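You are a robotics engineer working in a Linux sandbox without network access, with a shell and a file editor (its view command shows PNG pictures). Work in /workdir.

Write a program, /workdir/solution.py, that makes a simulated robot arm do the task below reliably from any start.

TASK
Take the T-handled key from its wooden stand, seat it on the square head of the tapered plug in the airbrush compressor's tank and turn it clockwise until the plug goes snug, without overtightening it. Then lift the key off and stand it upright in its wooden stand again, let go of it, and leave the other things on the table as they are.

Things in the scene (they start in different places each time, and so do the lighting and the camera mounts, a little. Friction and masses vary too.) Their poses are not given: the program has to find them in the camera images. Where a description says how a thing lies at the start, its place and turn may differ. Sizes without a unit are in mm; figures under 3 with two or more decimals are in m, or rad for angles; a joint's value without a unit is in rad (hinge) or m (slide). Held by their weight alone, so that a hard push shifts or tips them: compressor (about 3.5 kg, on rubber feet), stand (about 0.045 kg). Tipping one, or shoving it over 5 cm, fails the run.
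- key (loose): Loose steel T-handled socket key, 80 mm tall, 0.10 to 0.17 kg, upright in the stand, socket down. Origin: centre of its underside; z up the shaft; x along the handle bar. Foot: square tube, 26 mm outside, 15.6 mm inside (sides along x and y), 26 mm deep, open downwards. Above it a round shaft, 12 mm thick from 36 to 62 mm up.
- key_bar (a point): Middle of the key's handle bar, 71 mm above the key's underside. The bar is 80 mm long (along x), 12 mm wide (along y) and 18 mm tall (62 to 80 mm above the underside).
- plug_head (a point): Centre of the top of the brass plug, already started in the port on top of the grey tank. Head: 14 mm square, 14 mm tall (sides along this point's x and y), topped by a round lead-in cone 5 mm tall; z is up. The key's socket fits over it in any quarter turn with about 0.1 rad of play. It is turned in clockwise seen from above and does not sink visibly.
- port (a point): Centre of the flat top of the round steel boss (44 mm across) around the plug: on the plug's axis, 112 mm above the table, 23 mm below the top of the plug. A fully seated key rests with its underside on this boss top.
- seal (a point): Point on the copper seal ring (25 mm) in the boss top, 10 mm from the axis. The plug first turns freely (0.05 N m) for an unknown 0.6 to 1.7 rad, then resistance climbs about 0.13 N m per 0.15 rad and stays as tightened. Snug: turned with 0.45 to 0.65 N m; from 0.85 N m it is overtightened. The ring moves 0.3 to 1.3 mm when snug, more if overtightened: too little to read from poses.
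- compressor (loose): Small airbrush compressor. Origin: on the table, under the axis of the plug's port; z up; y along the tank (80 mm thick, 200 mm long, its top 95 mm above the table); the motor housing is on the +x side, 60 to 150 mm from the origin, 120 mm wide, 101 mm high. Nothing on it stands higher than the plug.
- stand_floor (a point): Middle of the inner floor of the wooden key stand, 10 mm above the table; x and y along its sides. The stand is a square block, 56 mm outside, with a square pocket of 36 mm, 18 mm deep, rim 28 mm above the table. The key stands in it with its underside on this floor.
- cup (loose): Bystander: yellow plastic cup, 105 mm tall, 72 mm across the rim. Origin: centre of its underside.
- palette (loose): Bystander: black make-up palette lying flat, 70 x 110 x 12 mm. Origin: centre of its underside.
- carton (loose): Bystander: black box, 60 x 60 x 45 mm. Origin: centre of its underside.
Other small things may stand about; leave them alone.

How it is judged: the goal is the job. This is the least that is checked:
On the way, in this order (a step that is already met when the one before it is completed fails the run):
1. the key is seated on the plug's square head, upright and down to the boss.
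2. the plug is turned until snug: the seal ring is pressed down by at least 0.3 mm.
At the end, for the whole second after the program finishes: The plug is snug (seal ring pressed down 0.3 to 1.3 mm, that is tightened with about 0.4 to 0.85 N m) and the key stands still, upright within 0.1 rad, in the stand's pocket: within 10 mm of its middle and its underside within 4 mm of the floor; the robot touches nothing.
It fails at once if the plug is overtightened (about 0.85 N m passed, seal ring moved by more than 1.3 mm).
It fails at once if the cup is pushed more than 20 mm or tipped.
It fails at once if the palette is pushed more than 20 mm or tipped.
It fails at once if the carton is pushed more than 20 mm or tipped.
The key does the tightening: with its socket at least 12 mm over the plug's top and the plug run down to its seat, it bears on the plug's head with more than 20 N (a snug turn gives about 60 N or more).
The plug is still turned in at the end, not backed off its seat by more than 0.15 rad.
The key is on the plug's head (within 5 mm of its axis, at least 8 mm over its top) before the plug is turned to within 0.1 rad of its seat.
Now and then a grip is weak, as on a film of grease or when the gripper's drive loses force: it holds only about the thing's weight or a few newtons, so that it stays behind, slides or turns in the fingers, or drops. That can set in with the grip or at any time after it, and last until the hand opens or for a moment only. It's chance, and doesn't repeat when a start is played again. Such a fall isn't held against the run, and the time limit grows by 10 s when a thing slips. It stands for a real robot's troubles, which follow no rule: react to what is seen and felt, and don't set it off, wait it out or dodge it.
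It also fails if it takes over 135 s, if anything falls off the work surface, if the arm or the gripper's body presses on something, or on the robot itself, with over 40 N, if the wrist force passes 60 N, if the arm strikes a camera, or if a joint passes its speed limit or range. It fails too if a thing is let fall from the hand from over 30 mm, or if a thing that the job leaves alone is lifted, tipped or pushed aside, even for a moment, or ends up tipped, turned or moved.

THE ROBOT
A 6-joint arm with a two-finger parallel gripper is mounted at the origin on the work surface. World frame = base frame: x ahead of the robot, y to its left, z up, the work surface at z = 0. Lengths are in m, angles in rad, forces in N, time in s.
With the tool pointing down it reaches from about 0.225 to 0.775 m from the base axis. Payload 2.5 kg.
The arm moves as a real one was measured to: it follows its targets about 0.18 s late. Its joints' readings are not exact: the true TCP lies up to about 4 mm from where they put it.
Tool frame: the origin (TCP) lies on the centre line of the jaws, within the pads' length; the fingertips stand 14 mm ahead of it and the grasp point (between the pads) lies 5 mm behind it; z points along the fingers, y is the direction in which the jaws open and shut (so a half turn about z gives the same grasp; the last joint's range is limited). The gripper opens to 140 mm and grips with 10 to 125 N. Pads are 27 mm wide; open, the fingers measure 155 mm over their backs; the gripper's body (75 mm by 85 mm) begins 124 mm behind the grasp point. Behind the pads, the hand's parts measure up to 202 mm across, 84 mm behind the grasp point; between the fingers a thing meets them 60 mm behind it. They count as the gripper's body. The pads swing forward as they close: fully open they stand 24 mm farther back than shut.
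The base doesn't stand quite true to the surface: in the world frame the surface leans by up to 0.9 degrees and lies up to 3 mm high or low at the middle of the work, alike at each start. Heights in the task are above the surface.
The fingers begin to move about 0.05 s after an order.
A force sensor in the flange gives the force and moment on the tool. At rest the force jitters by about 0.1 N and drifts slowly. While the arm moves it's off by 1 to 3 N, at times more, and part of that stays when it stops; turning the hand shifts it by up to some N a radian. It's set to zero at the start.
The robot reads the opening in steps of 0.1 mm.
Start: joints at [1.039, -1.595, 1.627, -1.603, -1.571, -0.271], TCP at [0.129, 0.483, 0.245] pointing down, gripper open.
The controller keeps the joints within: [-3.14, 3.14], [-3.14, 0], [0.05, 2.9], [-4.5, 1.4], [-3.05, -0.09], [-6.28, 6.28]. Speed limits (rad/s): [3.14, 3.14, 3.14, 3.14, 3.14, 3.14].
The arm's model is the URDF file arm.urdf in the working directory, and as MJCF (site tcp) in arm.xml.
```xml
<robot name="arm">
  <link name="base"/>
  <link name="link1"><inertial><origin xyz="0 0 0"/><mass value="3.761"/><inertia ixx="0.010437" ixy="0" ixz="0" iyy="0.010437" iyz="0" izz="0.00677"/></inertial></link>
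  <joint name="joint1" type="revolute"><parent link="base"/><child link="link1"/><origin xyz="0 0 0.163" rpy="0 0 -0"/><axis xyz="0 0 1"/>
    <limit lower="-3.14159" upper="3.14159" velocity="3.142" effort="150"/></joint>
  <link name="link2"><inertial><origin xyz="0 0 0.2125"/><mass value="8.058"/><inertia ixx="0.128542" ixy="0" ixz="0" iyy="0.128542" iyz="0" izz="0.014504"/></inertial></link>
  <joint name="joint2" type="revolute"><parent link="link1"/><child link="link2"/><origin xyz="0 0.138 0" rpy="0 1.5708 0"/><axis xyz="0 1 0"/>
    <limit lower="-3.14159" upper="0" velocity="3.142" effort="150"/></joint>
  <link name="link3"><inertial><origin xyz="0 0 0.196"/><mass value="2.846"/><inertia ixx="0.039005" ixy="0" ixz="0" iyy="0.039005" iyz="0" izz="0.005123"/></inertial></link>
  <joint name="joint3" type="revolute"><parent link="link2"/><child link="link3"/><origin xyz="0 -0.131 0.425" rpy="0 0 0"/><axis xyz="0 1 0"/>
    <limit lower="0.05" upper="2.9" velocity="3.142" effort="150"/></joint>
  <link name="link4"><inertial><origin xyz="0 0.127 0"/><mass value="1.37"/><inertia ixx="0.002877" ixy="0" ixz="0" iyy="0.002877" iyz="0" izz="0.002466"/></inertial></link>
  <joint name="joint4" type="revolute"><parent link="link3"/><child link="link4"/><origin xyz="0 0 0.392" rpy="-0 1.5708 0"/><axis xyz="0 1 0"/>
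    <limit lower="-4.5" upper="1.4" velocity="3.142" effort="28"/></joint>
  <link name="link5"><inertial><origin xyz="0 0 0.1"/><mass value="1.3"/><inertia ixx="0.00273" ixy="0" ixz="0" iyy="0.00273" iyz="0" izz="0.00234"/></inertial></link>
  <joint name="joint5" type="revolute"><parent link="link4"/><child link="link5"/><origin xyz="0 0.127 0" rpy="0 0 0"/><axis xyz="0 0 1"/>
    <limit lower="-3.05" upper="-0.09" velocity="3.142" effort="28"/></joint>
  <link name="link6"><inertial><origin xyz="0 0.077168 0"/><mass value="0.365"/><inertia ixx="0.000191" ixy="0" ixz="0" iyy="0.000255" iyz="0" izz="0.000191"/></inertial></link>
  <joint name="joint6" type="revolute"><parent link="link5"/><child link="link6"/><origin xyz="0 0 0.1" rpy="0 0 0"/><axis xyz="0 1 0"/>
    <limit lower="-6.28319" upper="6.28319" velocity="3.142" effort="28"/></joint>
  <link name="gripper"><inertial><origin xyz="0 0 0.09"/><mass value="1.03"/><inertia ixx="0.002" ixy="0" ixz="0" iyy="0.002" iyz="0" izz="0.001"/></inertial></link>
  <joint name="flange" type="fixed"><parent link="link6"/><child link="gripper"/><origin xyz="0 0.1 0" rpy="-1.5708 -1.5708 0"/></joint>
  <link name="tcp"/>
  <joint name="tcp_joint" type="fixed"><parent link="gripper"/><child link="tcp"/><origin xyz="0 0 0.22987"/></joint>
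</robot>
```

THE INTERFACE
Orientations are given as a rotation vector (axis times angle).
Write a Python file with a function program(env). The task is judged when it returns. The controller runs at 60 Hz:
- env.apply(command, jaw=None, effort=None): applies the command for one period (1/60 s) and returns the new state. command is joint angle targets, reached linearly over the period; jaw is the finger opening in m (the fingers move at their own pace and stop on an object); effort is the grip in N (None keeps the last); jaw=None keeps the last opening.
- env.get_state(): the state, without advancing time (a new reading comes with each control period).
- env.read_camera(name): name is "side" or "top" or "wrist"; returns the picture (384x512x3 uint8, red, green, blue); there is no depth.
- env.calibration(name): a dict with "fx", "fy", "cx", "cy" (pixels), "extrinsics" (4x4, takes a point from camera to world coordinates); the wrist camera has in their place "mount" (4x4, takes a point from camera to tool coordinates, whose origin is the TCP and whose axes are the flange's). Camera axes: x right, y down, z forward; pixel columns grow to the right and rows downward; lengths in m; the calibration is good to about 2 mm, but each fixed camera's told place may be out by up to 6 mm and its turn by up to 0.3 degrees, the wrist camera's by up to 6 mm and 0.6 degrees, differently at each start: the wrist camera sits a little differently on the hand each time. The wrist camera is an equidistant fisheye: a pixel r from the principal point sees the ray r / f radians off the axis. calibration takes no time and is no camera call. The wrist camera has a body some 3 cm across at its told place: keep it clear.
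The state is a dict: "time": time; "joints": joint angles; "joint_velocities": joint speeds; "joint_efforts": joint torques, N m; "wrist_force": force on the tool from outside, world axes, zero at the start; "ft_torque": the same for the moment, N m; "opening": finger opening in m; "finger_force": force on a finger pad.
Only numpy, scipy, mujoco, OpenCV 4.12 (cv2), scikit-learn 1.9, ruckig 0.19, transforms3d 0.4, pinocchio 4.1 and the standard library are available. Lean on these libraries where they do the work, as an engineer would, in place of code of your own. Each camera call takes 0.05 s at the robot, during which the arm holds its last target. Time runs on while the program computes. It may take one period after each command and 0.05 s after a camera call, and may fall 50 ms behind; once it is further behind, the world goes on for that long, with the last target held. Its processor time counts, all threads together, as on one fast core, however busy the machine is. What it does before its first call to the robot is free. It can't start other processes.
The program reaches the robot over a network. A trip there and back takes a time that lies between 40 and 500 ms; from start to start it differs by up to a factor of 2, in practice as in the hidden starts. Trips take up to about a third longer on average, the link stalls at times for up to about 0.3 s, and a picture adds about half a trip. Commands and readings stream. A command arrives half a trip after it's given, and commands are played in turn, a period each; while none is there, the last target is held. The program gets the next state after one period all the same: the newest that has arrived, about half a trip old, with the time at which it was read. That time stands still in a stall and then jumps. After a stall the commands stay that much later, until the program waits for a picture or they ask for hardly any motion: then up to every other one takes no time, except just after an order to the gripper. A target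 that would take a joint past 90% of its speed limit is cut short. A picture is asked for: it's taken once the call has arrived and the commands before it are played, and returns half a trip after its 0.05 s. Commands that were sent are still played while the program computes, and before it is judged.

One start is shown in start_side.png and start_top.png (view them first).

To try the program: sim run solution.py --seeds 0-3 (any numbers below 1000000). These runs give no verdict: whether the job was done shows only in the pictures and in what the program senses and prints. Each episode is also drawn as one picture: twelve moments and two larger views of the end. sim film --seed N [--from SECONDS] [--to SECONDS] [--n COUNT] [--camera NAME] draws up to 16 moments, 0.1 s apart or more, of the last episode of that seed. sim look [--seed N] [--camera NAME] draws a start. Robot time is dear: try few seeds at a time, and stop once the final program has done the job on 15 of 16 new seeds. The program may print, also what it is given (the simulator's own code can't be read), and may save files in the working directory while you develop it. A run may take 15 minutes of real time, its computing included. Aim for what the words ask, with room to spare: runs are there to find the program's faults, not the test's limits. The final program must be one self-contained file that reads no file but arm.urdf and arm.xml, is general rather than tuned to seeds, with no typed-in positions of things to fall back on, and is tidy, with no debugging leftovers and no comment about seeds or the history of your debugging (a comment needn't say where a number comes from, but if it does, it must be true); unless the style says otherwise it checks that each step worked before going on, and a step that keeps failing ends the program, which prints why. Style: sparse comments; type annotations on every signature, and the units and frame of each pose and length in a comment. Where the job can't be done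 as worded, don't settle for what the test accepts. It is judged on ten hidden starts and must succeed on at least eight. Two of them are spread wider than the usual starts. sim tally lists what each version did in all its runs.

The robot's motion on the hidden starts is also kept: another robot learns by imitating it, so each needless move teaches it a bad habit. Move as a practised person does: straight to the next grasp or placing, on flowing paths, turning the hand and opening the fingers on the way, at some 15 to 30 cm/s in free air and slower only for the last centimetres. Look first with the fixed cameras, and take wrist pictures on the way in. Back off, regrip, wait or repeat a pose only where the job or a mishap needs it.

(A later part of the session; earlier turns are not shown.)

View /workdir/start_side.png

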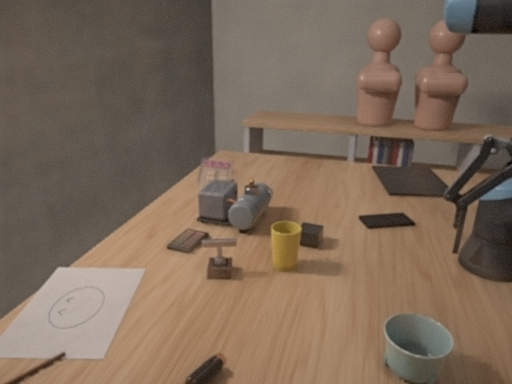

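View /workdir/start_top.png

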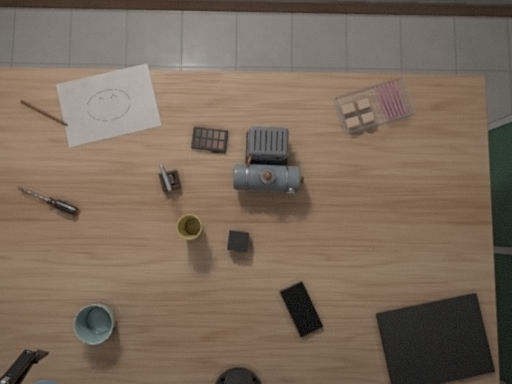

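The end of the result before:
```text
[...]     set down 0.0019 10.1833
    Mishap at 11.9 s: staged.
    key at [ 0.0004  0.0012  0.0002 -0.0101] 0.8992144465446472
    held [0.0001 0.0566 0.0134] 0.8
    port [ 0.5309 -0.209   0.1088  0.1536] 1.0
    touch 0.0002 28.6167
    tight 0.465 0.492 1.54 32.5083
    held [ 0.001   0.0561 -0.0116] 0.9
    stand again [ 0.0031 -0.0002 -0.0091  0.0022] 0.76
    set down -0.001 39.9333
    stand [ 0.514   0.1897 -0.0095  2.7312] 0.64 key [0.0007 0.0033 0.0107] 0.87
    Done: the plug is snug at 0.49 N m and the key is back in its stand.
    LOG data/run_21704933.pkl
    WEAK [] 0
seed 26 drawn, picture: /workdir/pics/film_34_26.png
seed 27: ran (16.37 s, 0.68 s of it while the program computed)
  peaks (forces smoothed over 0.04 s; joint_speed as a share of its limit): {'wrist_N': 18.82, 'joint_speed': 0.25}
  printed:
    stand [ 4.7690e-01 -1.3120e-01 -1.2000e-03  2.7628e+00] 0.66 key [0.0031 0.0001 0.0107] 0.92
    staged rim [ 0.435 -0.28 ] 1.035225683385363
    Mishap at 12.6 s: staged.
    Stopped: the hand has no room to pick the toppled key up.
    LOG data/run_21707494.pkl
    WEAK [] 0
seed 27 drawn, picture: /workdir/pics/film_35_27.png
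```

```bash
cd /workdir; cat > dev/t17.py <<'E'
from replay import *
import solution
d=load(glob.glob('data/run_*07494.pkl')[0]);_,st=survey(d['top']);s,_=fit_stand(d['V'][1],st[0],.02);v=d['V'][2];s2,c=fit_stand(v,s,.03);print(s,s2,c)
C=Clutter(d['top'],st[0],s2);r,p=find_dropped(v,C,s);print(r,p)
E=r.edges();cv2.imwrite('data/m.png',tile(v,p[:3],[(T4(p),e,(0,0,255)) for e in E],110,4))
E
python dev/t17.py
```

View /workdir/data/m.png

View /workdir/pics/film_35_27.png

```text
[ 0.48 -0.13 -0.    2.76] [ 0.48 -0.13 -0.01  2.77] 0.689025342464447
rest 1 0.0 0.72 [ 0.43 -0.2  -0.01  0.    0.   -2.27]
rest 1 0.0 0.63 [ 0.41 -0.21 -0.01  0.    0.    2.74]
rest 1 1.16 0.58 [ 0.43 -0.19 -0.01  0.    0.    2.02]
rest 1 1.57 0.66 [ 0.43 -0.23 -0.01  0.    0.   -1.97]
rest 1 1.7 0.93 [ 0.44 -0.23 -0.01  0.    0.   -1.97]
rest 1 2.23 0.67 [ 0.44 -0.23 -0.01  0.    0.   -1.91]
Rest(tilt=1.7, bar_height=0.007, crosswise=True) [ 0.44 -0.23 -0.01 -1.98]
```

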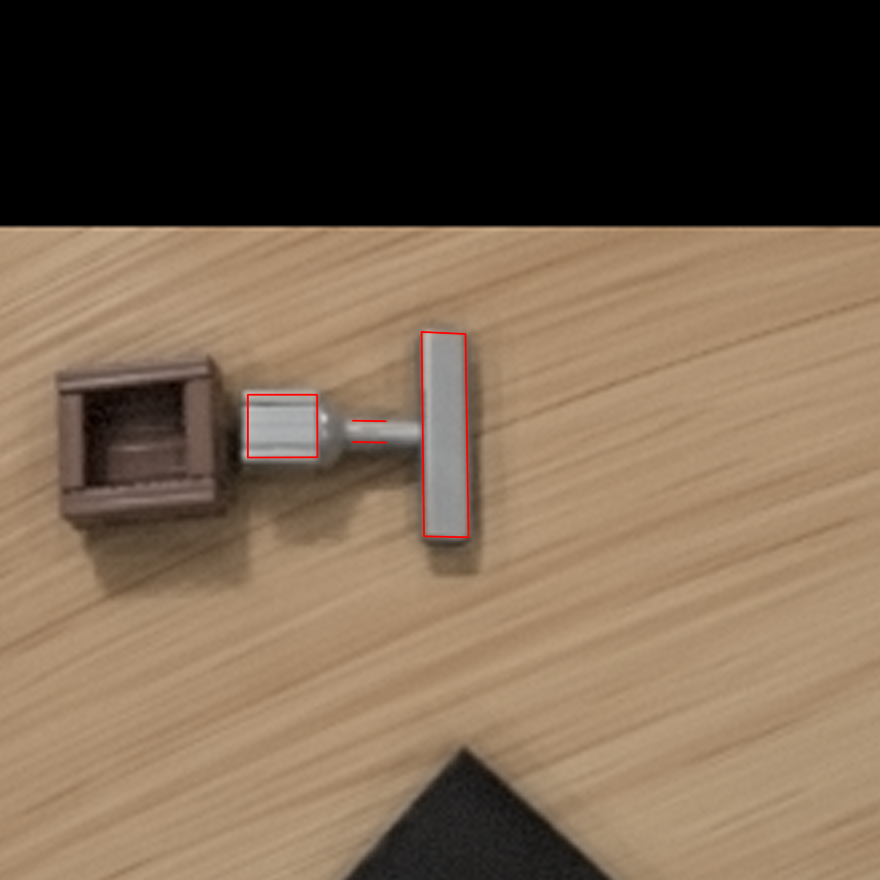

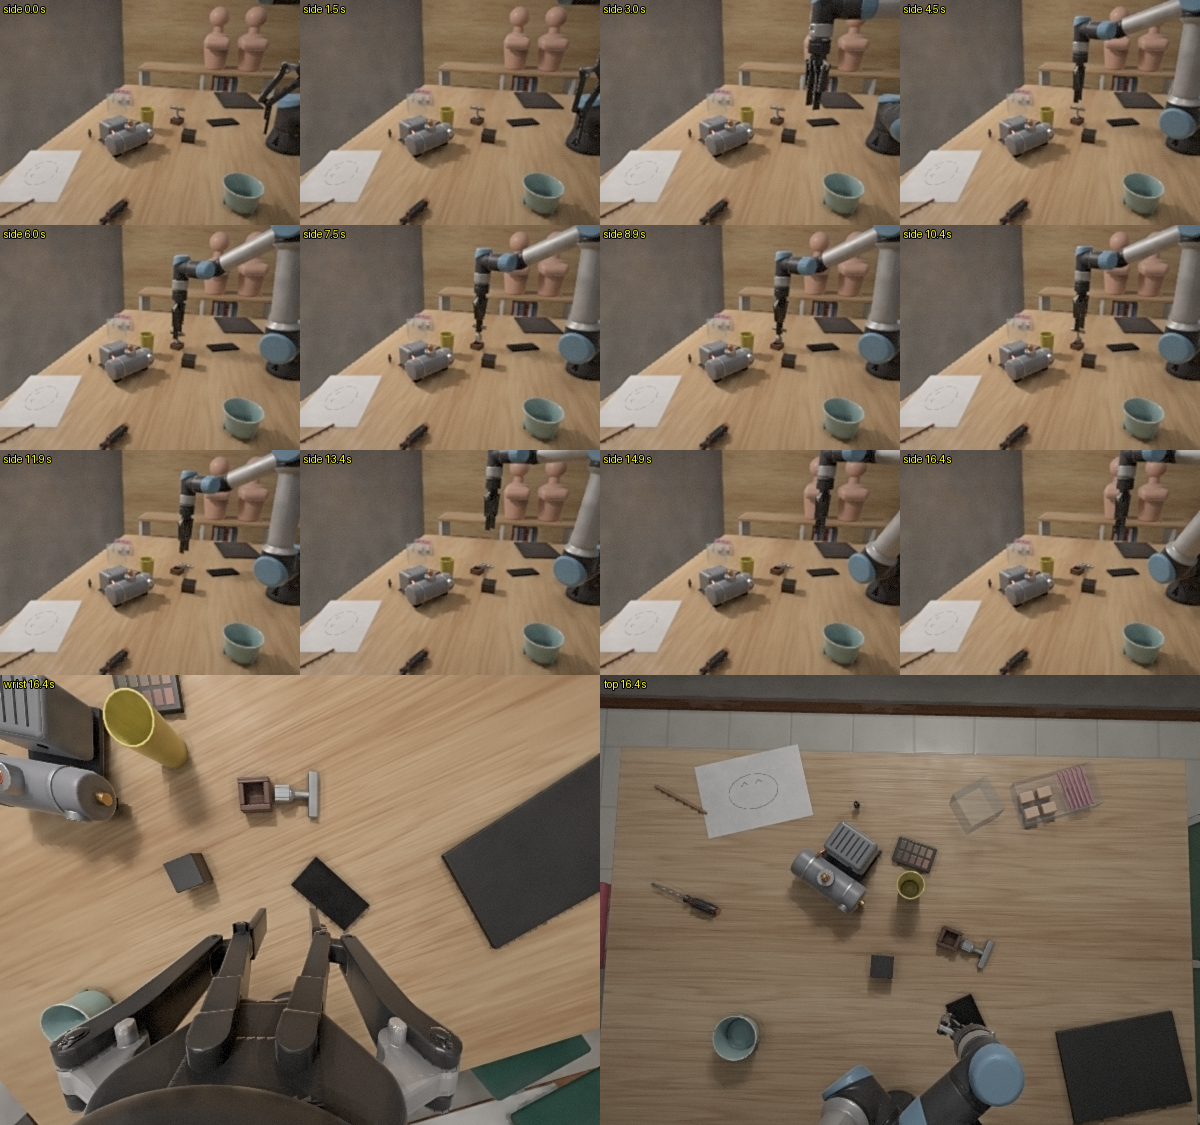

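```bash
cd /workdir; cat > dev/t18.py <<'E'
from replay import *
import solution,collections
why=collections.Counter();rng=np.random.default_rng(0);res=collections.Counter();T=[]
for f in sorted(glob.glob('data/run_21[67]*'))[-8:]:
    d=load(f);port,st=survey(d['top']);s=st[0];C=Clutter(d['top'],s,s)
    for k in range(12):
        lost=s[:2]+(port[:2]-s[:2])*rng.uniform(0,.7);p=np.r_[lost+rng.normal(0,.05,2),-.003,rng.uniform(-np.pi,np.pi)];r=RESTS[rng.choice([2,4,4])]
        if C.hits(moved(T4(p),r.edges().reshape(-1,3))[None]).any(): continue
        j=Job.__new__(Job);a=j.arm=Arm.__new__(Arm);a.mount=d['M'];j.stand=s
        h0=np.array([.129,.483,.245,1.31,0]);q=np.array([1.039,-1.595,1.627,-1.603,-1.571,-.271]);h=np.r_[lost-.13*heading(bearing(lost)),.24,bearing(lost),0];h[:2]*=max(1,VMIN/np.hypot(*h[:2])) if (VMIN:=float(sys.argv[1])) else 1
        for x in np.vstack([np.linspace(h0,[.45,0,.24,0,0],30),np.linspace([.45,0,.24,0,0],h,30)]): q=inverse(x,q)
        a.hand,a.joints=h,q;t=time.time()
        try: j.plan_stand_up(r,p,.098 if r.crosswise else .03,C);res[r.tilt,True]+=1
        except Failed: res[r.tilt,False]+=1;print(p,r.tilt,np.hypot(*h[:2]).round(2),a.has_room([h],.098,C))
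        T.append(time.time()-t)
print(res,np.max(T))
E
OMP_NUM_THREADS=1 python dev/t18.py 0.27;  OMP_NUM_THREADS=1 python dev/t18.py 0.34
```

```text
[ 0.42 -0.04 -0.    0.26] 1.16 0.33 True
[ 0.56 -0.09 -0.    2.14] 1.7 0.39 True
[ 0.58  0.06 -0.    0.33] 1.16 0.39 True
[ 0.55  0.1  -0.    2.58] 1.7 0.41 True
[ 0.5   0.02 -0.    2.29] 1.7 0.4 True
[ 0.53  0.04 -0.   -1.59] 1.7 0.47 True
[ 0.58  0.05 -0.    3.03] 1.16 0.49 True
[ 0.58  0.42 -0.    0.56] 1.7 0.56 True
[ 0.64  0.15 -0.   -0.  ] 1.7 0.48 True
[ 0.61  0.42 -0.   -0.17] 1.7 0.54 True
[ 0.47  0.12 -0.   -2.34] 1.7 0.35 True
[ 0.65 -0.24 -0.   -0.02] 1.16 0.42 True
[ 0.46 -0.12 -0.    0.49] 1.7 0.36 True
[ 0.56 -0.1  -0.    3.07] 1.7 0.4 True
[ 0.43 -0.05 -0.    1.97] 1.16 0.36 True
[ 0.49 -0.06 -0.    2.21] 1.16 0.37 True
[ 0.32  0.15 -0.    3.03] 1.16 0.31 False
[ 0.4   0.1  -0.   -2.55] 1.7 0.3 False
[ 0.5   0.04 -0.    1.97] 1.7 0.31 False
[ 0.39  0.19 -0.    0.4 ] 1.16 0.3 False
[ 0.49  0.08 -0.   -0.15] 1.7 0.4 True
[ 0.53  0.08 -0.   -2.89] 1.16 0.39 True
[ 0.58 -0.1  -0.    1.14] 1.7 0.39 True
[ 0.57  0.02 -0.    0.23] 1.16 0.43 True
Counter({(1.7, False): 14, (1.7, True): 11, (1.16, False): 10, (1.16, True): 8}) 0.7647097110748291
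[ 0.42 -0.04 -0.    0.26] 1.16 0.34 True
[ 0.56 -0.09 -0.    2.14] 1.7 0.39 True
[ 0.58  0.06 -0.    0.33] 1.16 0.39 True
[ 0.55  0.1  -0.    2.58] 1.7 0.41 True
[ 0.5   0.02 -0.    2.29] 1.7 0.4 True
[ 0.53  0.04 -0.   -1.59] 1.7 0.47 True
[ 0.58  0.05 -0.    3.03] 1.16 0.49 True
[ 0.58  0.42 -0.    0.56] 1.7 0.56 True
[ 0.64  0.15 -0.   -0.  ] 1.7 0.48 True
[ 0.61  0.42 -0.   -0.17] 1.7 0.54 True
[ 0.47  0.12 -0.   -2.34] 1.7 0.35 True
[ 0.65 -0.24 -0.   -0.02] 1.16 0.42 True
[ 0.46 -0.12 -0.    0.49] 1.7 0.36 True
[ 0.56 -0.1  -0.    3.07] 1.7 0.4 True
[ 0.43 -0.05 -0.    1.97] 1.16 0.36 True
[ 0.49 -0.06 -0.    2.21] 1.16 0.37 True
[ 0.32  0.15 -0.    3.03] 1.16 0.34 True
[ 0.4   0.1  -0.   -2.55] 1.7 0.34 True
[ 0.49  0.08 -0.   -0.15] 1.7 0.4 True
[ 0.53  0.08 -0.   -2.89] 1.16 0.39 True
[ 0.58 -0.1  -0.    1.14] 1.7 0.39 True
[ 0.57  0.02 -0.    0.23] 1.16 0.43 True
Counter({(1.7, False): 13, (1.7, True): 12, (1.16, False): 9, (1.16, True): 9}) 0.7982504367828369
```

```bash
cd /workdir; python - <<'E'
s=open('solution.py').read()
def rep(a,b):
    global s
    assert s.count(a)==1,(s.count(a),a)
    s=s.replace(a,b)
def cut(a,b,new):
    global s
    i=s.index(a);j=s.index(b,i);s=s[:i]+new+s[j:]
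rep("max(1, 0.27 / np.linalg.norm(vantage[:2]))","max(1.0, 0.34 / np.hypot(*vantage[:2]))")
rep("""                place = self.stand_up(rest, place, clutter) if rest.tilt else place + [0, 0, rest.bar_height - BAR_MIDDLE, 0]
""","""                place = self.stand_up(rest, place, clutter) if rest.tilt else place + [0, 0, rest.bar_height - BAR_MIDDLE, 0]
""")
cut("    def plan_stand_up","    def grasp(",'''    def toppled_grip(self, rest: Rest, place: Array, lean: float) -> tuple[Array, Array]:
        """The hand that takes a toppled key's bar, leaning by `lean` (rad; negative: facing the other way), and its `held`."""
        sign = np.copysign(1, lean)
        yaw = self.arm.hand[3] + wrap(place[3] + (sign < 0) * np.pi - self.arm.hand[3], 2 * np.pi)
        offset = np.zeros(3)  # m, from the TCP to the bar's middle, along the hand's yaw and up
        if rest.crosswise:  # the pads' lowest corners go just above the table, under the bar's ends
            corner = [np.clip(lean / 0.5, -1, 1) * 0.0135, 0, -fingertips(0.08)]
            offset = Rotation.from_euler("Y", lean).apply(corner) + [0, 0, rest.bar_height - 0.001]
        shift, _, rise = Rotation.from_euler("Y", -lean).apply(offset)
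        grip = np.r_[place[:2] - offset[0] * heading(yaw), place[2] + rest.bar_height - offset[2], yaw, lean]
        return grip, np.array([shift, BAR_MIDDLE - rise, sign * rest.tilt - lean])

    def plan_stand_up(self, rest: Rest, place: Array, opening: float, clutter: Clutter) -> tuple[Array, Array]:
        """The hands that take a toppled key and set it down on a free spot: upright if there is room to lean, else as it lay."""
        xy = grid(place, 0.3, 0.01)
        taken = clutter.hits(np.dstack([xy, np.zeros(xy.shape[:2])]))
        room = np.minimum(cv2.distanceTransform((~taken).astype(np.uint8), cv2.DIST_L2, 3) * 0.01, 0.12)
        score = room - 0.1 * np.linalg.norm(xy - place[:2], axis=-1) - (abs(np.linalg.norm(xy, axis=-1) - 0.49) > 0.08)
        spot = np.r_[xy.reshape(-1, 2)[score.argmax()], place[2]]

        def is_free(*hands: Array) -> bool:
            path = [stop for hand in hands for stop in (raised(hand), hand, raised(hand))]
            return self.arm.has_room(path[:-1], opening, clutter)

        for share, sign in product((0.5, 0.4, 0.6, 0.3), (-1, 1)):
            grip, self.held = self.toppled_grip(rest, place, sign * share * rest.tilt)
            for turn in (0, 1, -1, 2, -2, 3) if is_free(grip) else ():
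                if is_free(grip, down := self.over(spot, 0, grip[3] + turn)):
                    return grip, down
        grip, _ = self.toppled_grip(rest, place, 0.0)
        for turn in (0, 1, -1, 2, -2, 3) if is_free(grip) else ():
            laid = np.r_[spot, place[3] + turn]
            if is_free(grip, down := self.toppled_grip(rest, laid, 0.0)[0], self.toppled_grip(rest, laid, -rest.tilt / 2)[0]):
                return grip, down
        raise Failed("the hand has no room to pick the toppled key up")

    def stand_up(self, rest: Rest, place: Array, clutter: Clutter) -> Array:
        """Stand a toppled key on the table; returns the place of its underside."""
        arm, width = self.arm, 0.08 if rest.crosswise else 0.012
        arm.jaw = width + 0.018
        grip, down = self.plan_stand_up(rest, place, arm.jaw, clutter)
        print("plan", grip.round(3), down.round(3), self.held)
        arm.move((raised(grip), FAST), (grip + up(0.04), FAST), (grip + up(0.006 if rest.crosswise else 0.0), 0.08))
        arm.wait(0.4)
        if rest.crosswise and (touch := arm.lower(grip[2] - 0.003, arm.push(15))) is not None:
            print("table", touch - grip[2])
            arm.go_to_height(touch + 0.001 + (fingertips(width) - fingertips(arm.jaw)) * np.cos(grip[4]))
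            arm.wait(0.2)
        arm.close(width)
        arm.move((arm.hand + up(0.03), 0.1), (raised(grip), FAST), (raised(down), FAST), (down + up(0.04), FAST), (down + up(0.014), 0.08))
        self.set_down(down[2], width)
        back = arm.hand - np.r_[0.06 * tool_pose(arm.hand)[:3, 2], 0, 0]
        arm.move((back, 0.15), (np.r_[raised(back)[:4], 0], FAST))
        if not grip[4]:
            raise Mishap("the toppled key had to be moved clear first")
        shift, hang, _ = self.held
        bar = moved(tool_pose(down), np.array([[shift, 0, hang - BAR_MIDDLE]]))[0]
        return np.r_[bar[:2], place[2], down[3] + rest.crosswise * np.pi / 2]

''')
rep('''def span(half''','''def raised(hand: Array) -> Array:
    """A hand moved straight up to where it carries the key over everything."""
    return hand + up(SAFE_HEIGHT + 0.04 - hand[2])


def span(half''')
rep("height = max(arm.hand[2], SAFE_HEIGHT + 0.05)","height = max(arm.hand[2], raised(arm.hand)[2])")
rep("< 0.02)\n                at_rest","< 0.012)\n                at_rest")
open('solution.py','w').write(s)
E
sed -i 's/try: j.plan_stand_up(r,p,.098 if r.crosswise else .03,C);res\[r.tilt,True\]+=1/try: g,_=j.plan_stand_up(r,p,.098 if r.crosswise else .03,C);res[r.tilt,"lean" if g[4] else "move"]+=1/' dev/t18.py; OMP_NUM_THREADS=1 python dev/t18.py 0.34
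```

```text
[ 0.42 -0.04 -0.    0.26] 1.16 0.34 True
[ 0.56 -0.09 -0.    2.14] 1.7 0.39 True
[ 0.58  0.06 -0.    0.33] 1.16 0.39 True
[ 0.53  0.04 -0.   -1.59] 1.7 0.47 True
[ 0.58  0.05 -0.    3.03] 1.16 0.49 True
[ 0.58  0.42 -0.    0.56] 1.7 0.56 True
[ 0.61  0.42 -0.   -0.17] 1.7 0.54 True
[ 0.47  0.12 -0.   -2.34] 1.7 0.35 True
[ 0.46 -0.12 -0.    0.49] 1.7 0.36 True
[ 0.56 -0.1  -0.    3.07] 1.7 0.4 True
[ 0.43 -0.05 -0.    1.97] 1.16 0.36 True
[ 0.49 -0.06 -0.    2.21] 1.16 0.37 True
[ 0.53  0.08 -0.   -2.89] 1.16 0.39 True
[ 0.57  0.02 -0.    0.23] 1.16 0.43 True
Counter({(1.7, 'lean'): 13, (1.16, 'lean'): 9, (1.16, False): 7, (1.7, False): 7, (1.7, 'move'): 5, (1.16, 'move'): 2}) 0.18400859832763672
```

```bash
cd /workdir && wc -l solution.py && sed -n 1,480p solution.py
```

```bash
cd /workdir && sed -n 481,1100p solution.py
```

```bash
cd /workdir && cat dev/fall.py dev/stage.py dev/rec.py; cat dev/t18.py; sim tally
```

```text
929 solution.py
"""Tighten the compressor's plug with the T-handled key and stand the key back in its stand.

Unless a comment says otherwise, lengths are in m and angles in rad, and:
  a place is (x, y, z, yaw) in the world frame;
  a hand is the TCP's (x, y, z, yaw, lean) in the world frame, lean being about the jaws' axis, 0 pointing down;
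  a pose is a 4x4 matrix into the world frame.
"""
from __future__ import annotations

from collections import deque
from dataclasses import dataclass
from itertools import product
from typing import Any, Callable

import cv2
import mujoco
import numpy as np
from scipy.optimize import least_squares
from scipy.spatial.transform import Rotation

Array = np.ndarray

MODEL = mujoco.MjModel.from_xml_path("arm.xml")
DATA = mujoco.MjData(MODEL)
TICK = 1 / 60  # s

BAR_MIDDLE, BAR_TOP = 0.071, 0.080  # m above the key's underside
STAND_FLOOR, STAND_RIM, BOSS_TOP = 0.010, 0.028, 0.112  # m above the table
HEAD_FOOT, HEAD_SHOULDER, PLUG_TOP = 0.004, 0.018, 0.023  # m above the boss

FAST, TURN_RATE = 0.27, 1.5  # m/s, rad/s
GRIP, OPEN_JAW = 20.0, 0.045  # N, m
GRIP_HEIGHT, HOVER = 0.058, 0.118  # m, TCP above the key's underside
SAFE_HEIGHT = 0.19  # m, world height of the TCP at which the empty hand passes over everything
VIEW_ANGLE = 1.3  # rad to either side of the tool's x within which the wrist camera sees past the hand
TOUCH_FORCE = 5.0  # N
FEEL_LEAD, NEAR_LEAD, PRESS_LEAD = 0.0025, 0.0016, 0.0012  # m; the arm gives way by about 1 mm to 11 N
DEPTH_TOLERANCE = 0.009  # m
SNUG, SNUG_LEAST, STIFFENING = 0.52, 0.46, 0.13 / 0.15  # N m, N m, N m/rad
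UNWIND = 0.24  # rad turned back to take the load off the socket
WRIST_INERTIA = 0.205  # kg m^2, measured at the last joint
ATTEMPTS = 6
FIXED = 1e-5  # spread given to a number that a fit must not change

# Silhouette edges of the fully open hand, measured from wrist pictures: two end points each,
# mm in the tool frame, with the hand on the right of the edge in the picture.
HAND_EDGES = 1e-3 * np.array([
    [7.60, -91.81, -83.00, 7.71, -86.69, -81.26], [13.90, -76.02, -66.02, 13.69, -75.97, -14.05],
    [13.59, -74.40, -12.79, 13.46, -70.61, -12.59], [12.08, -70.12, -12.68, -10.98, -69.93, -13.47],
    [-11.96, -70.18, -14.77, -12.10, -70.16, -68.09], [12.25, -44.91, -111.41, 12.55, -35.71, -122.30],
    [17.37, -28.21, -131.06, 17.59, -16.57, -144.81], [18.08, 18.13, -143.62, 18.12, 29.12, -130.83],
    [13.31, 35.96, -122.62, 13.01, 69.02, -84.63], [-11.63, 69.25, -57.11, -11.46, 69.32, -18.50],
    [-12.74, 70.31, -11.11, 12.48, 69.64, -13.22], [12.74, 71.88, -10.84, 12.59, 75.70, -10.62],
    [13.70, 74.65, -17.99, 12.39, 77.77, -71.45], [8.82, 84.88, -82.43, 8.96, 90.56, -84.63],
    [12.59, 97.99, -94.85, 12.72, 76.19, -138.81], [-4.50, 84.04, -94.43, -4.62, 78.61, -92.30],
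    [-9.07, 73.03, -96.94, -9.59, 45.14, -129.80], [-5.59, -78.46, -91.13, -5.71, -83.10, -92.47],
]).reshape(-1, 2, 3)


class Failed(Exception):
    """The job cannot be done."""


class Mishap(Exception):
    """The key is out of the hand and has to be taken again."""


# ---------------------------------------------------------------- geometry

def frame(vector: Array) -> Array:
    """4x4 matrices from rows of (x, y, z in m, rotation vector in rad), into the frame these are given in."""
    matrix = np.zeros(vector.shape[:-1] + (4, 4))
    matrix[..., :3, :3] = Rotation.from_rotvec(vector[..., 3:]).as_matrix()
    matrix[..., :3, 3] = vector[..., :3]
    matrix[..., 3, 3] = 1.0
    return matrix


def moved(matrix: Array, points: Array) -> Array:
    """Points (N x 3, m) taken through 4x4 matrices."""
    return points @ np.swapaxes(matrix[..., :3, :3], -1, -2) + matrix[..., None, :3, 3]


def tool_pose(hand: Array) -> Array:
    pose = np.eye(4)
    pose[:3, :3], pose[:3, 3] = Rotation.from_euler("ZYX", [hand[3], hand[4], np.pi]).as_matrix(), hand[:3]
    return pose


def forward(joints: Array) -> Array:
    """The TCP's pose at joint angles (rad)."""
    DATA.qpos[:] = joints
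    mujoco.mj_kinematics(MODEL, DATA)
    pose = np.eye(4)
    pose[:3, :3], pose[:3, 3] = DATA.site_xmat[0].reshape(3, 3), DATA.site_xpos[0]
    return pose


def inverse(hand: Array, joints: Array) -> Array | None:
    """Joint angles (rad) for a hand, close to the given ones; None if it is out of the arm's range."""
    pose, jacobian = tool_pose(hand), np.zeros((6, 6))
    for _ in range(3):
        now = forward(joints)
        mujoco.mj_comPos(MODEL, DATA)
        mujoco.mj_jacSite(MODEL, DATA, jacobian[:3], jacobian[3:], 0)
        miss = np.r_[pose[:3, 3] - now[:3, 3], Rotation.from_matrix(pose[:3, :3] @ now[:3, :3].T).as_rotvec()]
        joints = joints + np.linalg.solve(jacobian, miss)
    within = np.all((joints > MODEL.jnt_range[:, 0] + 0.02) & (joints < MODEL.jnt_range[:, 1] - 0.02))
    return joints if within and abs(miss).max() < 1e-3 else None


def wrap(angle: Array | float, period: float) -> Array | float:
    return (angle + period / 2) % period - period / 2


def heading(yaw: float) -> Array:
    return np.array([np.cos(yaw), np.sin(yaw)])


def bearing(xy: Array) -> float:
    return float(np.arctan2(xy[1], xy[0]))


def apart(a: Array, b: Array) -> float:
    """Level distance (m) between two places or hands."""
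    return float(np.linalg.norm(a[:2] - b[:2]))


def up(height: float) -> Array:
    """The change of a hand that raises it by `height` (m)."""
    return np.array([0, 0, height, 0, 0])


def raised(hand: Array) -> Array:
    """A hand moved straight up to where it carries the key over everything."""
    return hand + up(SAFE_HEIGHT + 0.04 - hand[2])


def span(half: float, step: float) -> Array:
    return np.arange(-round(half / step), round(half / step) + 1) * step


def grid(centre: Array, half: float, step: float) -> Array:
    """Square grid of xy points about a centre, in the centre's units and frame."""
    return np.stack(np.meshgrid(span(half, step), span(half, step), indexing="ij"), -1) + centre[:2]


def outline(corners: list[tuple[float, float, float]]) -> Array:
    """Edges (N x 2 x 3) of a polygon whose corners (m, its own frame) run clockwise seen from above."""
    return np.stack([corners, np.roll(corners, -1, 0)], 1).astype(float)


# ---------------------------------------------------------------- seeing

def lookup(image: Array, pixels: Array) -> Array:
    pixels = pixels.astype(np.float32)
    return cv2.remap(image, pixels[..., 0], pixels[..., 1], cv2.INTER_LINEAR, borderMode=cv2.BORDER_REPLICATE)


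def ring_mean(image: Array, inner: float, outer: float, step: float) -> Array:
    """Mean over a ring (radii in m) about each cell of a grid with cells of `step` (m)."""
    radius = np.linalg.norm(grid(np.zeros(2), outer, step), axis=-1)
    kernel = ((radius >= inner) & (radius <= outer)).astype(np.float32)
    return cv2.filter2D(image, -1, kernel / kernel.sum(), borderType=cv2.BORDER_REPLICATE)


@dataclass
class View:
    image: Array  # float RGB
    lens: dict[str, Any]
    pose: Array  # 4x4, m: camera to the frame that points are given in
    fisheye: bool

    def project(self, points: Array) -> Array:
        p = (points - self.pose[:3, 3]) @ self.pose[:3, :3]
        radius = np.maximum(np.hypot(p[..., 0], p[..., 1]), 1e-9)
        scale = np.arctan2(radius, p[..., 2]) / radius if self.fisheye else 1 / p[..., 2]
        return p[..., :2] * scale[..., None] * [self.lens["fx"], self.lens["fy"]] + [self.lens["cx"], self.lens["cy"]]

    def rays(self, pixels: Array) -> Array:
        """Viewing directions in the points' frame, scaled to 1 m of height."""
        p = (pixels - [self.lens["cx"], self.lens["cy"]]) / [self.lens["fx"], self.lens["fy"]]
        angle = np.maximum(np.linalg.norm(p, axis=-1, keepdims=True), 1e-9)
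        depth = angle / np.tan(angle) if self.fisheye else np.ones_like(angle)
        rays = np.concatenate([p, depth], -1) @ self.pose[:3, :3].T
        return rays / rays[..., 2:]

    def on_level(self, pixels: Array, height: float) -> Array:
        """The points (m) seen at pixels on a level plane."""
        return self.pose[:3, 3] + self.rays(pixels) * (height - self.pose[2, 3])

    def plan(self, xy: Array, height: float) -> Array:
        """Colours seen at a grid of points (m) on a level plane."""
        return lookup(self.image, self.project(np.dstack([xy, np.full(xy.shape[:2], height)])))

    def brightness(self) -> Array:
        return self.image.mean(2)

    def greyness(self) -> Array:
        """About zero on wood, lit or shaded, and positive on steel that faces up."""
        wood = np.median(self.image[::8, ::8].reshape(-1, 3), 0)
        return self.image[..., 2] - self.image[..., 0] * (wood[2] / wood[0])

    def purpleness(self) -> Array:
        """Even on the table, whatever its grain or shadows, and higher on the stand's darker wood."""
        red, green, blue = cv2.split(np.log(cv2.GaussianBlur(self.image, (0, 0), 1.2) + 5))
        return red + blue - 2 * green


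class Edges:
    """A rigid edge model on one view. It is placed by a vector (x, y, z in m, rotation vector) in the view's frame.

    The channels it is matched to are darker inside the edges than outside.
    """

    def __init__(self, view: View, edges: Array) -> None:
        along = np.linspace(0, 1, 8)[:, None, None]
        self.view = view
        self.points = (edges[:, 0] + along * (edges[:, 1] - edges[:, 0])).reshape(-1, 3)
        self.ahead = self.points + 1e-3 * np.tile(edges[:, 1] - edges[:, 0], (len(along), 1))

    def pixels(self, vector: Array) -> Array:
        return self.view.project(moved(frame(vector), self.points))

    def normals(self, vector: Array) -> Array:
        tangent = self.view.project(moved(frame(vector), self.ahead)) - self.pixels(vector)
        return tangent[:, ::-1] * [1, -1] / np.linalg.norm(tangent, axis=1, keepdims=True)

    def search(self, channel: Array, guess: Array, cap: float, **spans: Array) -> tuple[Array, float]:
        """The best vector among offsets x, y, z (m) and yaw (rad) from a guess, and its contrast as a share of `cap`."""
        tries = guess + np.array(list(product(*(spans.get(axis, [0]) for axis in ("x", "y", "z", "roll", "pitch", "yaw")))))
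        smooth, at, out = cv2.GaussianBlur(channel, (0, 0), 1.2), self.pixels(tries), 2.5 * self.normals(guess)
        scores = np.tanh((lookup(smooth, at + out) - lookup(smooth, at - out)) / cap).mean(1)
        return tries[scores.argmax()], float(scores.max())

    def refine(self, channel: Array, start: Array, sigma: list[float], contrast: float,
               reaches: tuple[int, ...] = (3, 2, 2)) -> tuple[Array, float]:
        """The vector that fits the nearest edges, held to `start` within `sigma`, and the share of edges found."""
        vector, rows, stiffness = start, np.arange(len(self.points)), np.array(sigma) ** -2.0
        channel = cv2.GaussianBlur(channel, (0, 0), 0.6)
        for reach in reaches:
            at, out = self.pixels(vector), self.normals(vector)
            offsets = span(reach + 0.5, 0.25)
            profile = lookup(channel, at[:, None] + out[:, None] * offsets[:, None])
            slope = profile[:, 4:] - profile[:, :-4]
            peak = np.clip(slope.argmax(1), 2, slope.shape[1] - 3)
            before, top, after = slope[rows, peak - 2], slope[rows, peak], slope[rows, peak + 2]
            shift = offsets[peak + 2] + np.clip(0.25 * (before - after) / np.minimum(before - 2 * top + after, -1e-6), -0.5, 0.5)
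            weight = np.clip(top / contrast, 0, 1)
            for _ in range(3):
                near = self.pixels(vector + np.vstack([np.zeros(6), 1e-6 * np.eye(6)]))
                miss = ((near[0] - at) * out).sum(1) - shift
                jacobian = ((near[1:] - near[0]) * out).sum(2) / 1e-6
                trust = weight ** 2 / ((0.15 * reach) ** 2 + miss ** 2)
                vector = vector - np.linalg.solve((jacobian * trust) @ jacobian.T + np.diag(stiffness),
                                                  jacobian @ (trust * miss) + (vector - start) * stiffness)
        return vector, float(np.mean((abs(miss) < 1.5) & (weight > 0.3)))


def true_mount(view: View) -> tuple[Array, float]:
    """Wrist camera to tool frame (4x4, m), corrected by where the open fingers are seen, and the share seen."""
    told = view.lens["mount"]
    hand = Edges(View(view.image, view.lens, told, True), HAND_EDGES)
    vector, _ = hand.search(view.brightness(), np.zeros(6), 45.0, x=span(0.0075, 0.0015), y=span(0.0075, 0.0015), z=span(0.006, 0.003))
    vector, found = hand.refine(view.brightness(), vector, [0.004] * 3 + [0.007] * 3, 15.0, (5, 3, 2, 2))
    return np.linalg.inv(frame(vector)) @ told, found


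def fit_stand(view: View, guess: Array, reach: float) -> tuple[Array, float]:
    """The place of the stand's underside within `reach` (m) of a guess, and how well it shows."""
    start = np.r_[guess[:3], 0, 0, guess[3]]
    camera = moved(np.linalg.inv(frame(start)), view.pose[None, :3, 3])[0]
    edges = outline([(0.028, 0.028, 0), (0.028, -0.028, 0), (-0.028, -0.028, 0), (-0.028, 0.028, 0)])
    for edge in edges:
        middle = edge.mean(0)
        edge[:] = middle + 0.85 * (edge - middle)
        edge[:, 2] = 0.0 if (camera - middle) @ middle > 0 else STAND_RIM
    stand = Edges(view, edges)
    vector, clear = stand.search(-view.purpleness(), start, 0.1, x=span(reach, 0.002), y=span(reach, 0.002), yaw=span(0.4, 0.07))
    vector, _ = stand.refine(view.brightness(), vector, [0.01, 0.01, 0.003, FIXED, FIXED, 0.2], 10.0)
    return vector[[0, 1, 2, 5]], clear


def bar_edges(front: float, back: float) -> Array:
    """Ends of the bar's flat top, and its sides between two x; m, key frame."""
    x, y = 0.0382, 0.0047
    edges = [[(back, y), (front, y)], [(x, 0.003), (x, -0.003)], [(front, -y), (back, -y)], [(-x, -0.003), (-x, 0.003)]]
    return np.dstack([edges, np.full((4, 2), BAR_TOP)])


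def fit_key(view: View, guess: Array, reach: float, rise: float = 0.0) -> tuple[Array, float]:
    """The place of the upright key's underside, within `reach` and `rise` (m) of a guess, and how well it shows."""
    bar, channel = Edges(view, bar_edges(0.035, -0.035)), -view.greyness()
    vector, _ = bar.search(channel, np.r_[guess[:3], 0, 0, guess[3]], 20.0, x=span(reach, 0.002), y=span(reach, 0.002),
                           yaw=span(0.7, 0.07))
    vector, clear = bar.search(channel, vector, 20.0, x=span(0.002 + rise / 3, 0.001), y=span(0.002 + rise / 3, 0.001),
                               z=span(rise, 0.003), yaw=span(0.04, 0.02))
    vector, _ = bar.refine(channel, vector, [0.01, 0.01, 0.0006 + rise, FIXED, FIXED, 0.2], 5.0)
    return vector[[0, 1, 2, 5]], clear


def fit_held(view: View, mount: Array, guess: Array) -> tuple[Array, float]:
    """How the key sits in the fingers (see Job.held), and the share of its edges found."""
    foot_front = [[(0.0125, -0.008, 0.026), (0.0125, -0.011, 0.026)]]
    edges = np.vstack([bar_edges(0.035, 0.020), foot_front]) - [0, 0, BAR_MIDDLE]
    edges[3, :, 1] = 0.002, 0.0035  # a finger hides the rest of the bar's rear end
    key, channel = Edges(View(view.image, view.lens, np.diag([1.0, -1, -1, 1]) @ mount, True), edges), -view.greyness()
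    vector, _ = key.search(channel, np.array([guess[0], 0, BAR_MIDDLE - guess[1], 0, guess[2], 0]), 15.0, z=span(0.03, 0.002))
    vector, found = key.refine(channel, vector, [0.0003, 0.0002, 0.01, FIXED, 0.01, 0.002], 5.0, (5, 3, 2, 2))
    return np.array([vector[0], BAR_MIDDLE - vector[2], vector[4]]), found


def fit_port(view: View, guess: Array) -> tuple[Array, float]:
    """The place of the boss top's centre, with the yaw of the plug's head, and the share of the boss's rim found."""
    xy = grid(guess, 0.05, 0.001)
    colours = view.plan(xy, guess[2] + 0.005) + 10
    warmth = np.log(colours[..., 0] / colours[..., 2])
    spot = ring_mean(warmth, 0, 0.011, 0.001) - 2 * ring_mean(warmth, 0.016, 0.024, 0.001)
    centre = np.r_[xy.reshape(-1, 2)[spot.argmax()], guess[2]]

    middle = np.round(view.project(centre + [0, 0, 0.005]))
    pixels = grid(middle, 24, 1.0)
    rays = view.rays(pixels)[..., :2]
    seen = cv2.cvtColor(lookup(view.image, pixels), cv2.COLOR_RGB2YCrCb)
    pixel = (view.pose[2, 3] - centre[2]) / view.lens["fx"]

    def offsets(port: Array, height: float) -> Array:
        return view.pose[:2, 3] + rays * (port[2] + height - view.pose[2, 3]) - port[:2]

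    def cover(distance: Array) -> Array:
        return np.clip(0.5 - distance / (1.6 * pixel), 0, 1)

    def disc(port: Array, height: float, radius: float) -> Array:
        return cover(np.linalg.norm(offsets(port, height), axis=-1) - radius)

    def square(port: Array, height: float) -> Array:
        c, s = np.cos(port[3]), np.sin(port[3])
        return cover(abs(offsets(port, height) @ [[c, -s], [s, c]]) - 0.007).prod(-1)

    used = np.linalg.norm(offsets(centre, 0.0), axis=-1) < 0.018
    slopes = offsets(centre, 0.005) / 0.01

    def misfit(port: Array) -> Array:
        """Picture minus a drawing of the plug whose parts take their best-fitting colours."""
        parts = [disc(port, 0.0, 0.0125), np.maximum(square(port, HEAD_FOOT), square(port, 0.011)),
                 square(port, HEAD_SHOULDER), disc(port, HEAD_SHOULDER, 0.007), disc(port, PLUG_TOP, 0.004)]
        free, layers = np.ones(used.shape), []
        for part in parts[::-1]:
            layers.append(free * part)
            free = free * (1 - part)
        layers.append(free)
        layers += [layers[i] * slopes[..., k] for i in (1, 4, 5) for k in (0, 1)]
        sharp = np.dstack(layers)
        errors = []
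        for drawing, channels, gain in ((sharp, [0], 0.15), (cv2.GaussianBlur(sharp, (0, 0), 1.7), [1, 2], 0.5)):
            a, b = drawing[used], seen[used][:, channels]
            errors.append(gain * (b - a @ np.linalg.solve(a.T @ a + 1e-3 * np.eye(a.shape[1]), a.T @ b)).ravel())
        return np.concatenate(errors)

    def refine(port: Array) -> Array:
        fit = least_squares(lambda p: misfit(np.r_[p[:2], port[2], p[2]]), port[[0, 1, 3]], loss="soft_l1",
                            x_scale=[0.001, 0.001, 0.1], max_nfev=5)
        return np.r_[fit.x[:2], port[2], fit.x[2]]

    port = refine(np.r_[centre, 0.0])
    rim = outline([(0.02155 * np.cos(a), 0.02155 * np.sin(a), 0) for a in np.linspace(0, -2 * np.pi, 16, endpoint=False)])
    boss, found = Edges(view, rim).refine(-view.brightness(), np.r_[port[:3], 0, 0, 0], [0.01] * 3 + [FIXED] * 3, 10.0)
    tries = [np.r_[boss[:3], yaw] for yaw in np.linspace(0, np.pi / 2, 10, endpoint=False)]
    return refine(min(tries, key=lambda port: np.sum(misfit(port) ** 2))), found


def survey(view: View) -> tuple[Array, list[Array]]:
    """From the top camera: the boss top's place, and likely places of the stand with the bar's yaw, best first."""
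    step = 0.003
    xy = grid(np.array([0.5, 0.0]), 0.66, step)[100:-100]
    reachable = abs(np.linalg.norm(xy, axis=-1) - 0.5) < 0.3
    high, low, bars = (view.plan(xy, height) + 12 for height in (BOSS_TOP + 0.01, 0.024, BAR_TOP))
    wood = np.median(low[::4, ::4].reshape(-1, 3), 0)

    def coolness(colours: Array) -> Array:
        return np.log(colours[..., 2] / colours[..., 0] * (wood[0] / wood[2]))

    cool = np.clip(coolness(high), -0.3, 0.45)
    paint = np.clip(cool / 0.35, 0, 1) * np.clip((high[..., 2] / wood[2] - 0.55) / 0.2, 0, 1)
    score = (ring_mean(cool, 0.016, 0.033, step) - ring_mean(cool, 0, 0.009, step)) * ring_mean(paint, 0.02, 0.04, step)
    port = xy.reshape(-1, 2)[(score * reachable).argmax()]

    woody = (low[..., 0] - low[..., 2]) / (wood[0] - wood[2])
    block = cv2.dilate(woody, cv2.getStructuringElement(cv2.MORPH_ELLIPSE, (13, 13)))
    dark = np.maximum(ring_mean(woody, 0.045, 0.055, step) - block, 0)
    steel = np.minimum(bars[..., 2] / wood[2] - bars[..., 0] / wood[0], 0.5)
    patch, yaws, ridges = grid(np.zeros(2), 0.042, step), np.linspace(0, np.pi, 16, endpoint=False), []
    for yaw in yaws:
        along, across = patch @ [np.cos(yaw), np.sin(yaw)], patch @ [-np.sin(yaw), np.cos(yaw)]
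        strips = [(abs(along) < 0.036) * np.clip(2 - abs(across - side) / step, 0, 1) for side in (0, -0.014, 0.014)]
        bar, left, right = (cv2.filter2D(steel, -1, strip / strip.sum()) for strip in strips)
        ridges.append(bar - np.maximum(left, right))
    score = np.max(ridges, 0) * dark * reachable * (np.linalg.norm(xy - port, axis=-1) > 0.07)
    stands = []
    for _ in range(3):
        best = np.unravel_index(score.argmax(), score.shape)
        stands.append(np.r_[xy[best], 0.0, yaws[np.argmax([ridge[best] for ridge in ridges])]])
        score[np.linalg.norm(xy - xy[best], axis=-1) < 0.05] = 0
    return np.r_[port, BOSS_TOP, 0.0], stands


@dataclass
class Rest:
    """A way in which a dropped key can come to rest, having tipped towards its yaw."""
    tilt: float  # rad from upright
    bar_height: float  # m, the bar's middle above the table
    crosswise: bool = False  # the bar lies along the axis of the tilt

    def edges(self) -> Array:
        """Outlines of the faces that look up; m, from the point of the table under the bar's middle."""
        if not self.tilt:
            return bar_edges(0.035, -0.035) + [0, 0, self.bar_height - BAR_MIDDLE]
        bar = (0.006, 0.0385, 0.063, 0.079) if self.crosswise else (0.040, 0.0047, 0.0635, 0.0785)
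        foot, shaft, bar = (outline([(-x, y, top), (-x, -y, top), (-x, -y, low), (-x, y, low)])
                            for x, y, low, top in ((0.013, 0.0115, 0.001, 0.025), (0.005, 0.004, 0.038, 0.050), bar))
        tipped = frame(np.array([0, 0, self.bar_height, 0, self.tilt, 0]))
        return moved(tipped, np.vstack([foot, shaft[1::2], bar]) - [0, 0, BAR_MIDDLE])


# Upright, on an end of the bar, or flat; each with the foot on the table or on the stand's rim.
RESTS = [Rest(0.0, BAR_MIDDLE), Rest(0.0, BAR_MIDDLE + STAND_RIM), Rest(1.16, 0.040), Rest(1.57, 0.040),
         Rest(1.70, 0.007, True), Rest(2.23, 0.010, True)]


class Clutter:
    """What stands on the table besides the key, as an upper bound on its height, from the first top view."""

    def __init__(self, top: View, first_stand: Array, stand: Array) -> None:
        """The stand's places are those at the start, with the key in it, and now."""
        self.top, self.first_stand, self.stand = top, first_stand, stand
        colours = cv2.GaussianBlur(top.image, (0, 0), 0.8)
        wood = cv2.medianBlur(colours.astype(np.uint8), 121) + 12.0
        red, _, blue = cv2.split((colours + 12) / wood)
        tint = np.log(blue / red)
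        heights = np.where(red < 0.62, 0.05, 0.0)
        heights[(abs(tint) > 0.1) & (red < 0.8)] = 0.05
        heights[(tint < -0.15) | ((tint > 0.15) & (blue > 0.7))] = 0.115
        heights = cv2.morphologyEx(cv2.medianBlur(heights.astype(np.float32), 3), cv2.MORPH_CLOSE, np.ones((9, 9)))
        self.heights = cv2.dilate(heights, np.ones((7, 7)))

    def hits(self, points: Array) -> Array:
        """Whether points (rows x columns x 3; m, world) may lie in something."""
        heights = lookup(self.heights, self.top.project(points))
        heights[np.linalg.norm(points[..., :2] - self.first_stand[:2], axis=-1) < 0.065] = 0.0
        heights[np.linalg.norm(points[..., :2] - self.stand[:2], axis=-1) < 0.038] = STAND_RIM
        return (heights > 0.02) & (points[..., 2] < heights)


def find_dropped(view: View, clutter: Clutter, near: Array) -> tuple[Rest, Array] | None:
    """How the key rests, and the place on the table under its bar's middle, from new steel seen near a hand."""
    channel, table = view.greyness(), clutter.stand[2]
    pixels = np.dstack(np.meshgrid(np.arange(channel.shape[1]), np.arange(round(view.lens["cy"]) + 10)))  # above the fingers
    old = np.any([clutter.hits(view.on_level(pixels, height)) for height in (0.03, 0.045, 0.07, 0.1)], 0)
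    close = np.linalg.norm(view.on_level(pixels, table)[..., :2] - near[:2], axis=-1) < 0.25
    steel = (cv2.GaussianBlur(channel, (0, 0), 1.0)[:len(pixels)] > 14) & close & ~old
    _, _, stats, centres = cv2.connectedComponentsWithStats(cv2.morphologyEx(steel.astype(np.uint8), cv2.MORPH_CLOSE, np.ones((13, 13))))
    blobs = [blob for blob in 1 + np.argsort(-stats[1:, cv2.CC_STAT_AREA]) if 100 < stats[blob, cv2.CC_STAT_AREA] < 4000]
    fits = []
    for blob, rest in product(blobs[:3], RESTS):
        key = Edges(view, rest.edges())
        middle = key.points.mean(0)
        seen = view.on_level(centres[blob], table + middle[2])
        tries = [key.search(-channel, np.r_[seen[:2] - middle[0] * heading(yaw), table, 0, 0, yaw], 20.0,
                            x=span(0.015, 0.003), y=span(0.015, 0.003)) for yaw in np.arange(-np.pi, np.pi, 0.15)]
        vector, clear = key.search(-channel, max(tries, key=lambda fit: fit[1])[0], 20.0,
                                   x=span(0.003, 0.001), y=span(0.003, 0.001), yaw=span(0.12, 0.03))
        fits.append((clear, rest, key, vector))
        print("rest", blob, rest.tilt, round(clear, 2), vector.round(3)) if clear > 0.4 else None
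    if not fits:
        return None
    clear, rest, key, vector = max(fits, key=lambda fit: fit[0])
    vector, _ = key.refine(-channel, vector, [0.01, 0.01, 0.0005, FIXED, FIXED, 0.2], 5.0)
    return (rest, vector[[0, 1, 2, 5]]) if clear > 0.5 else None
```

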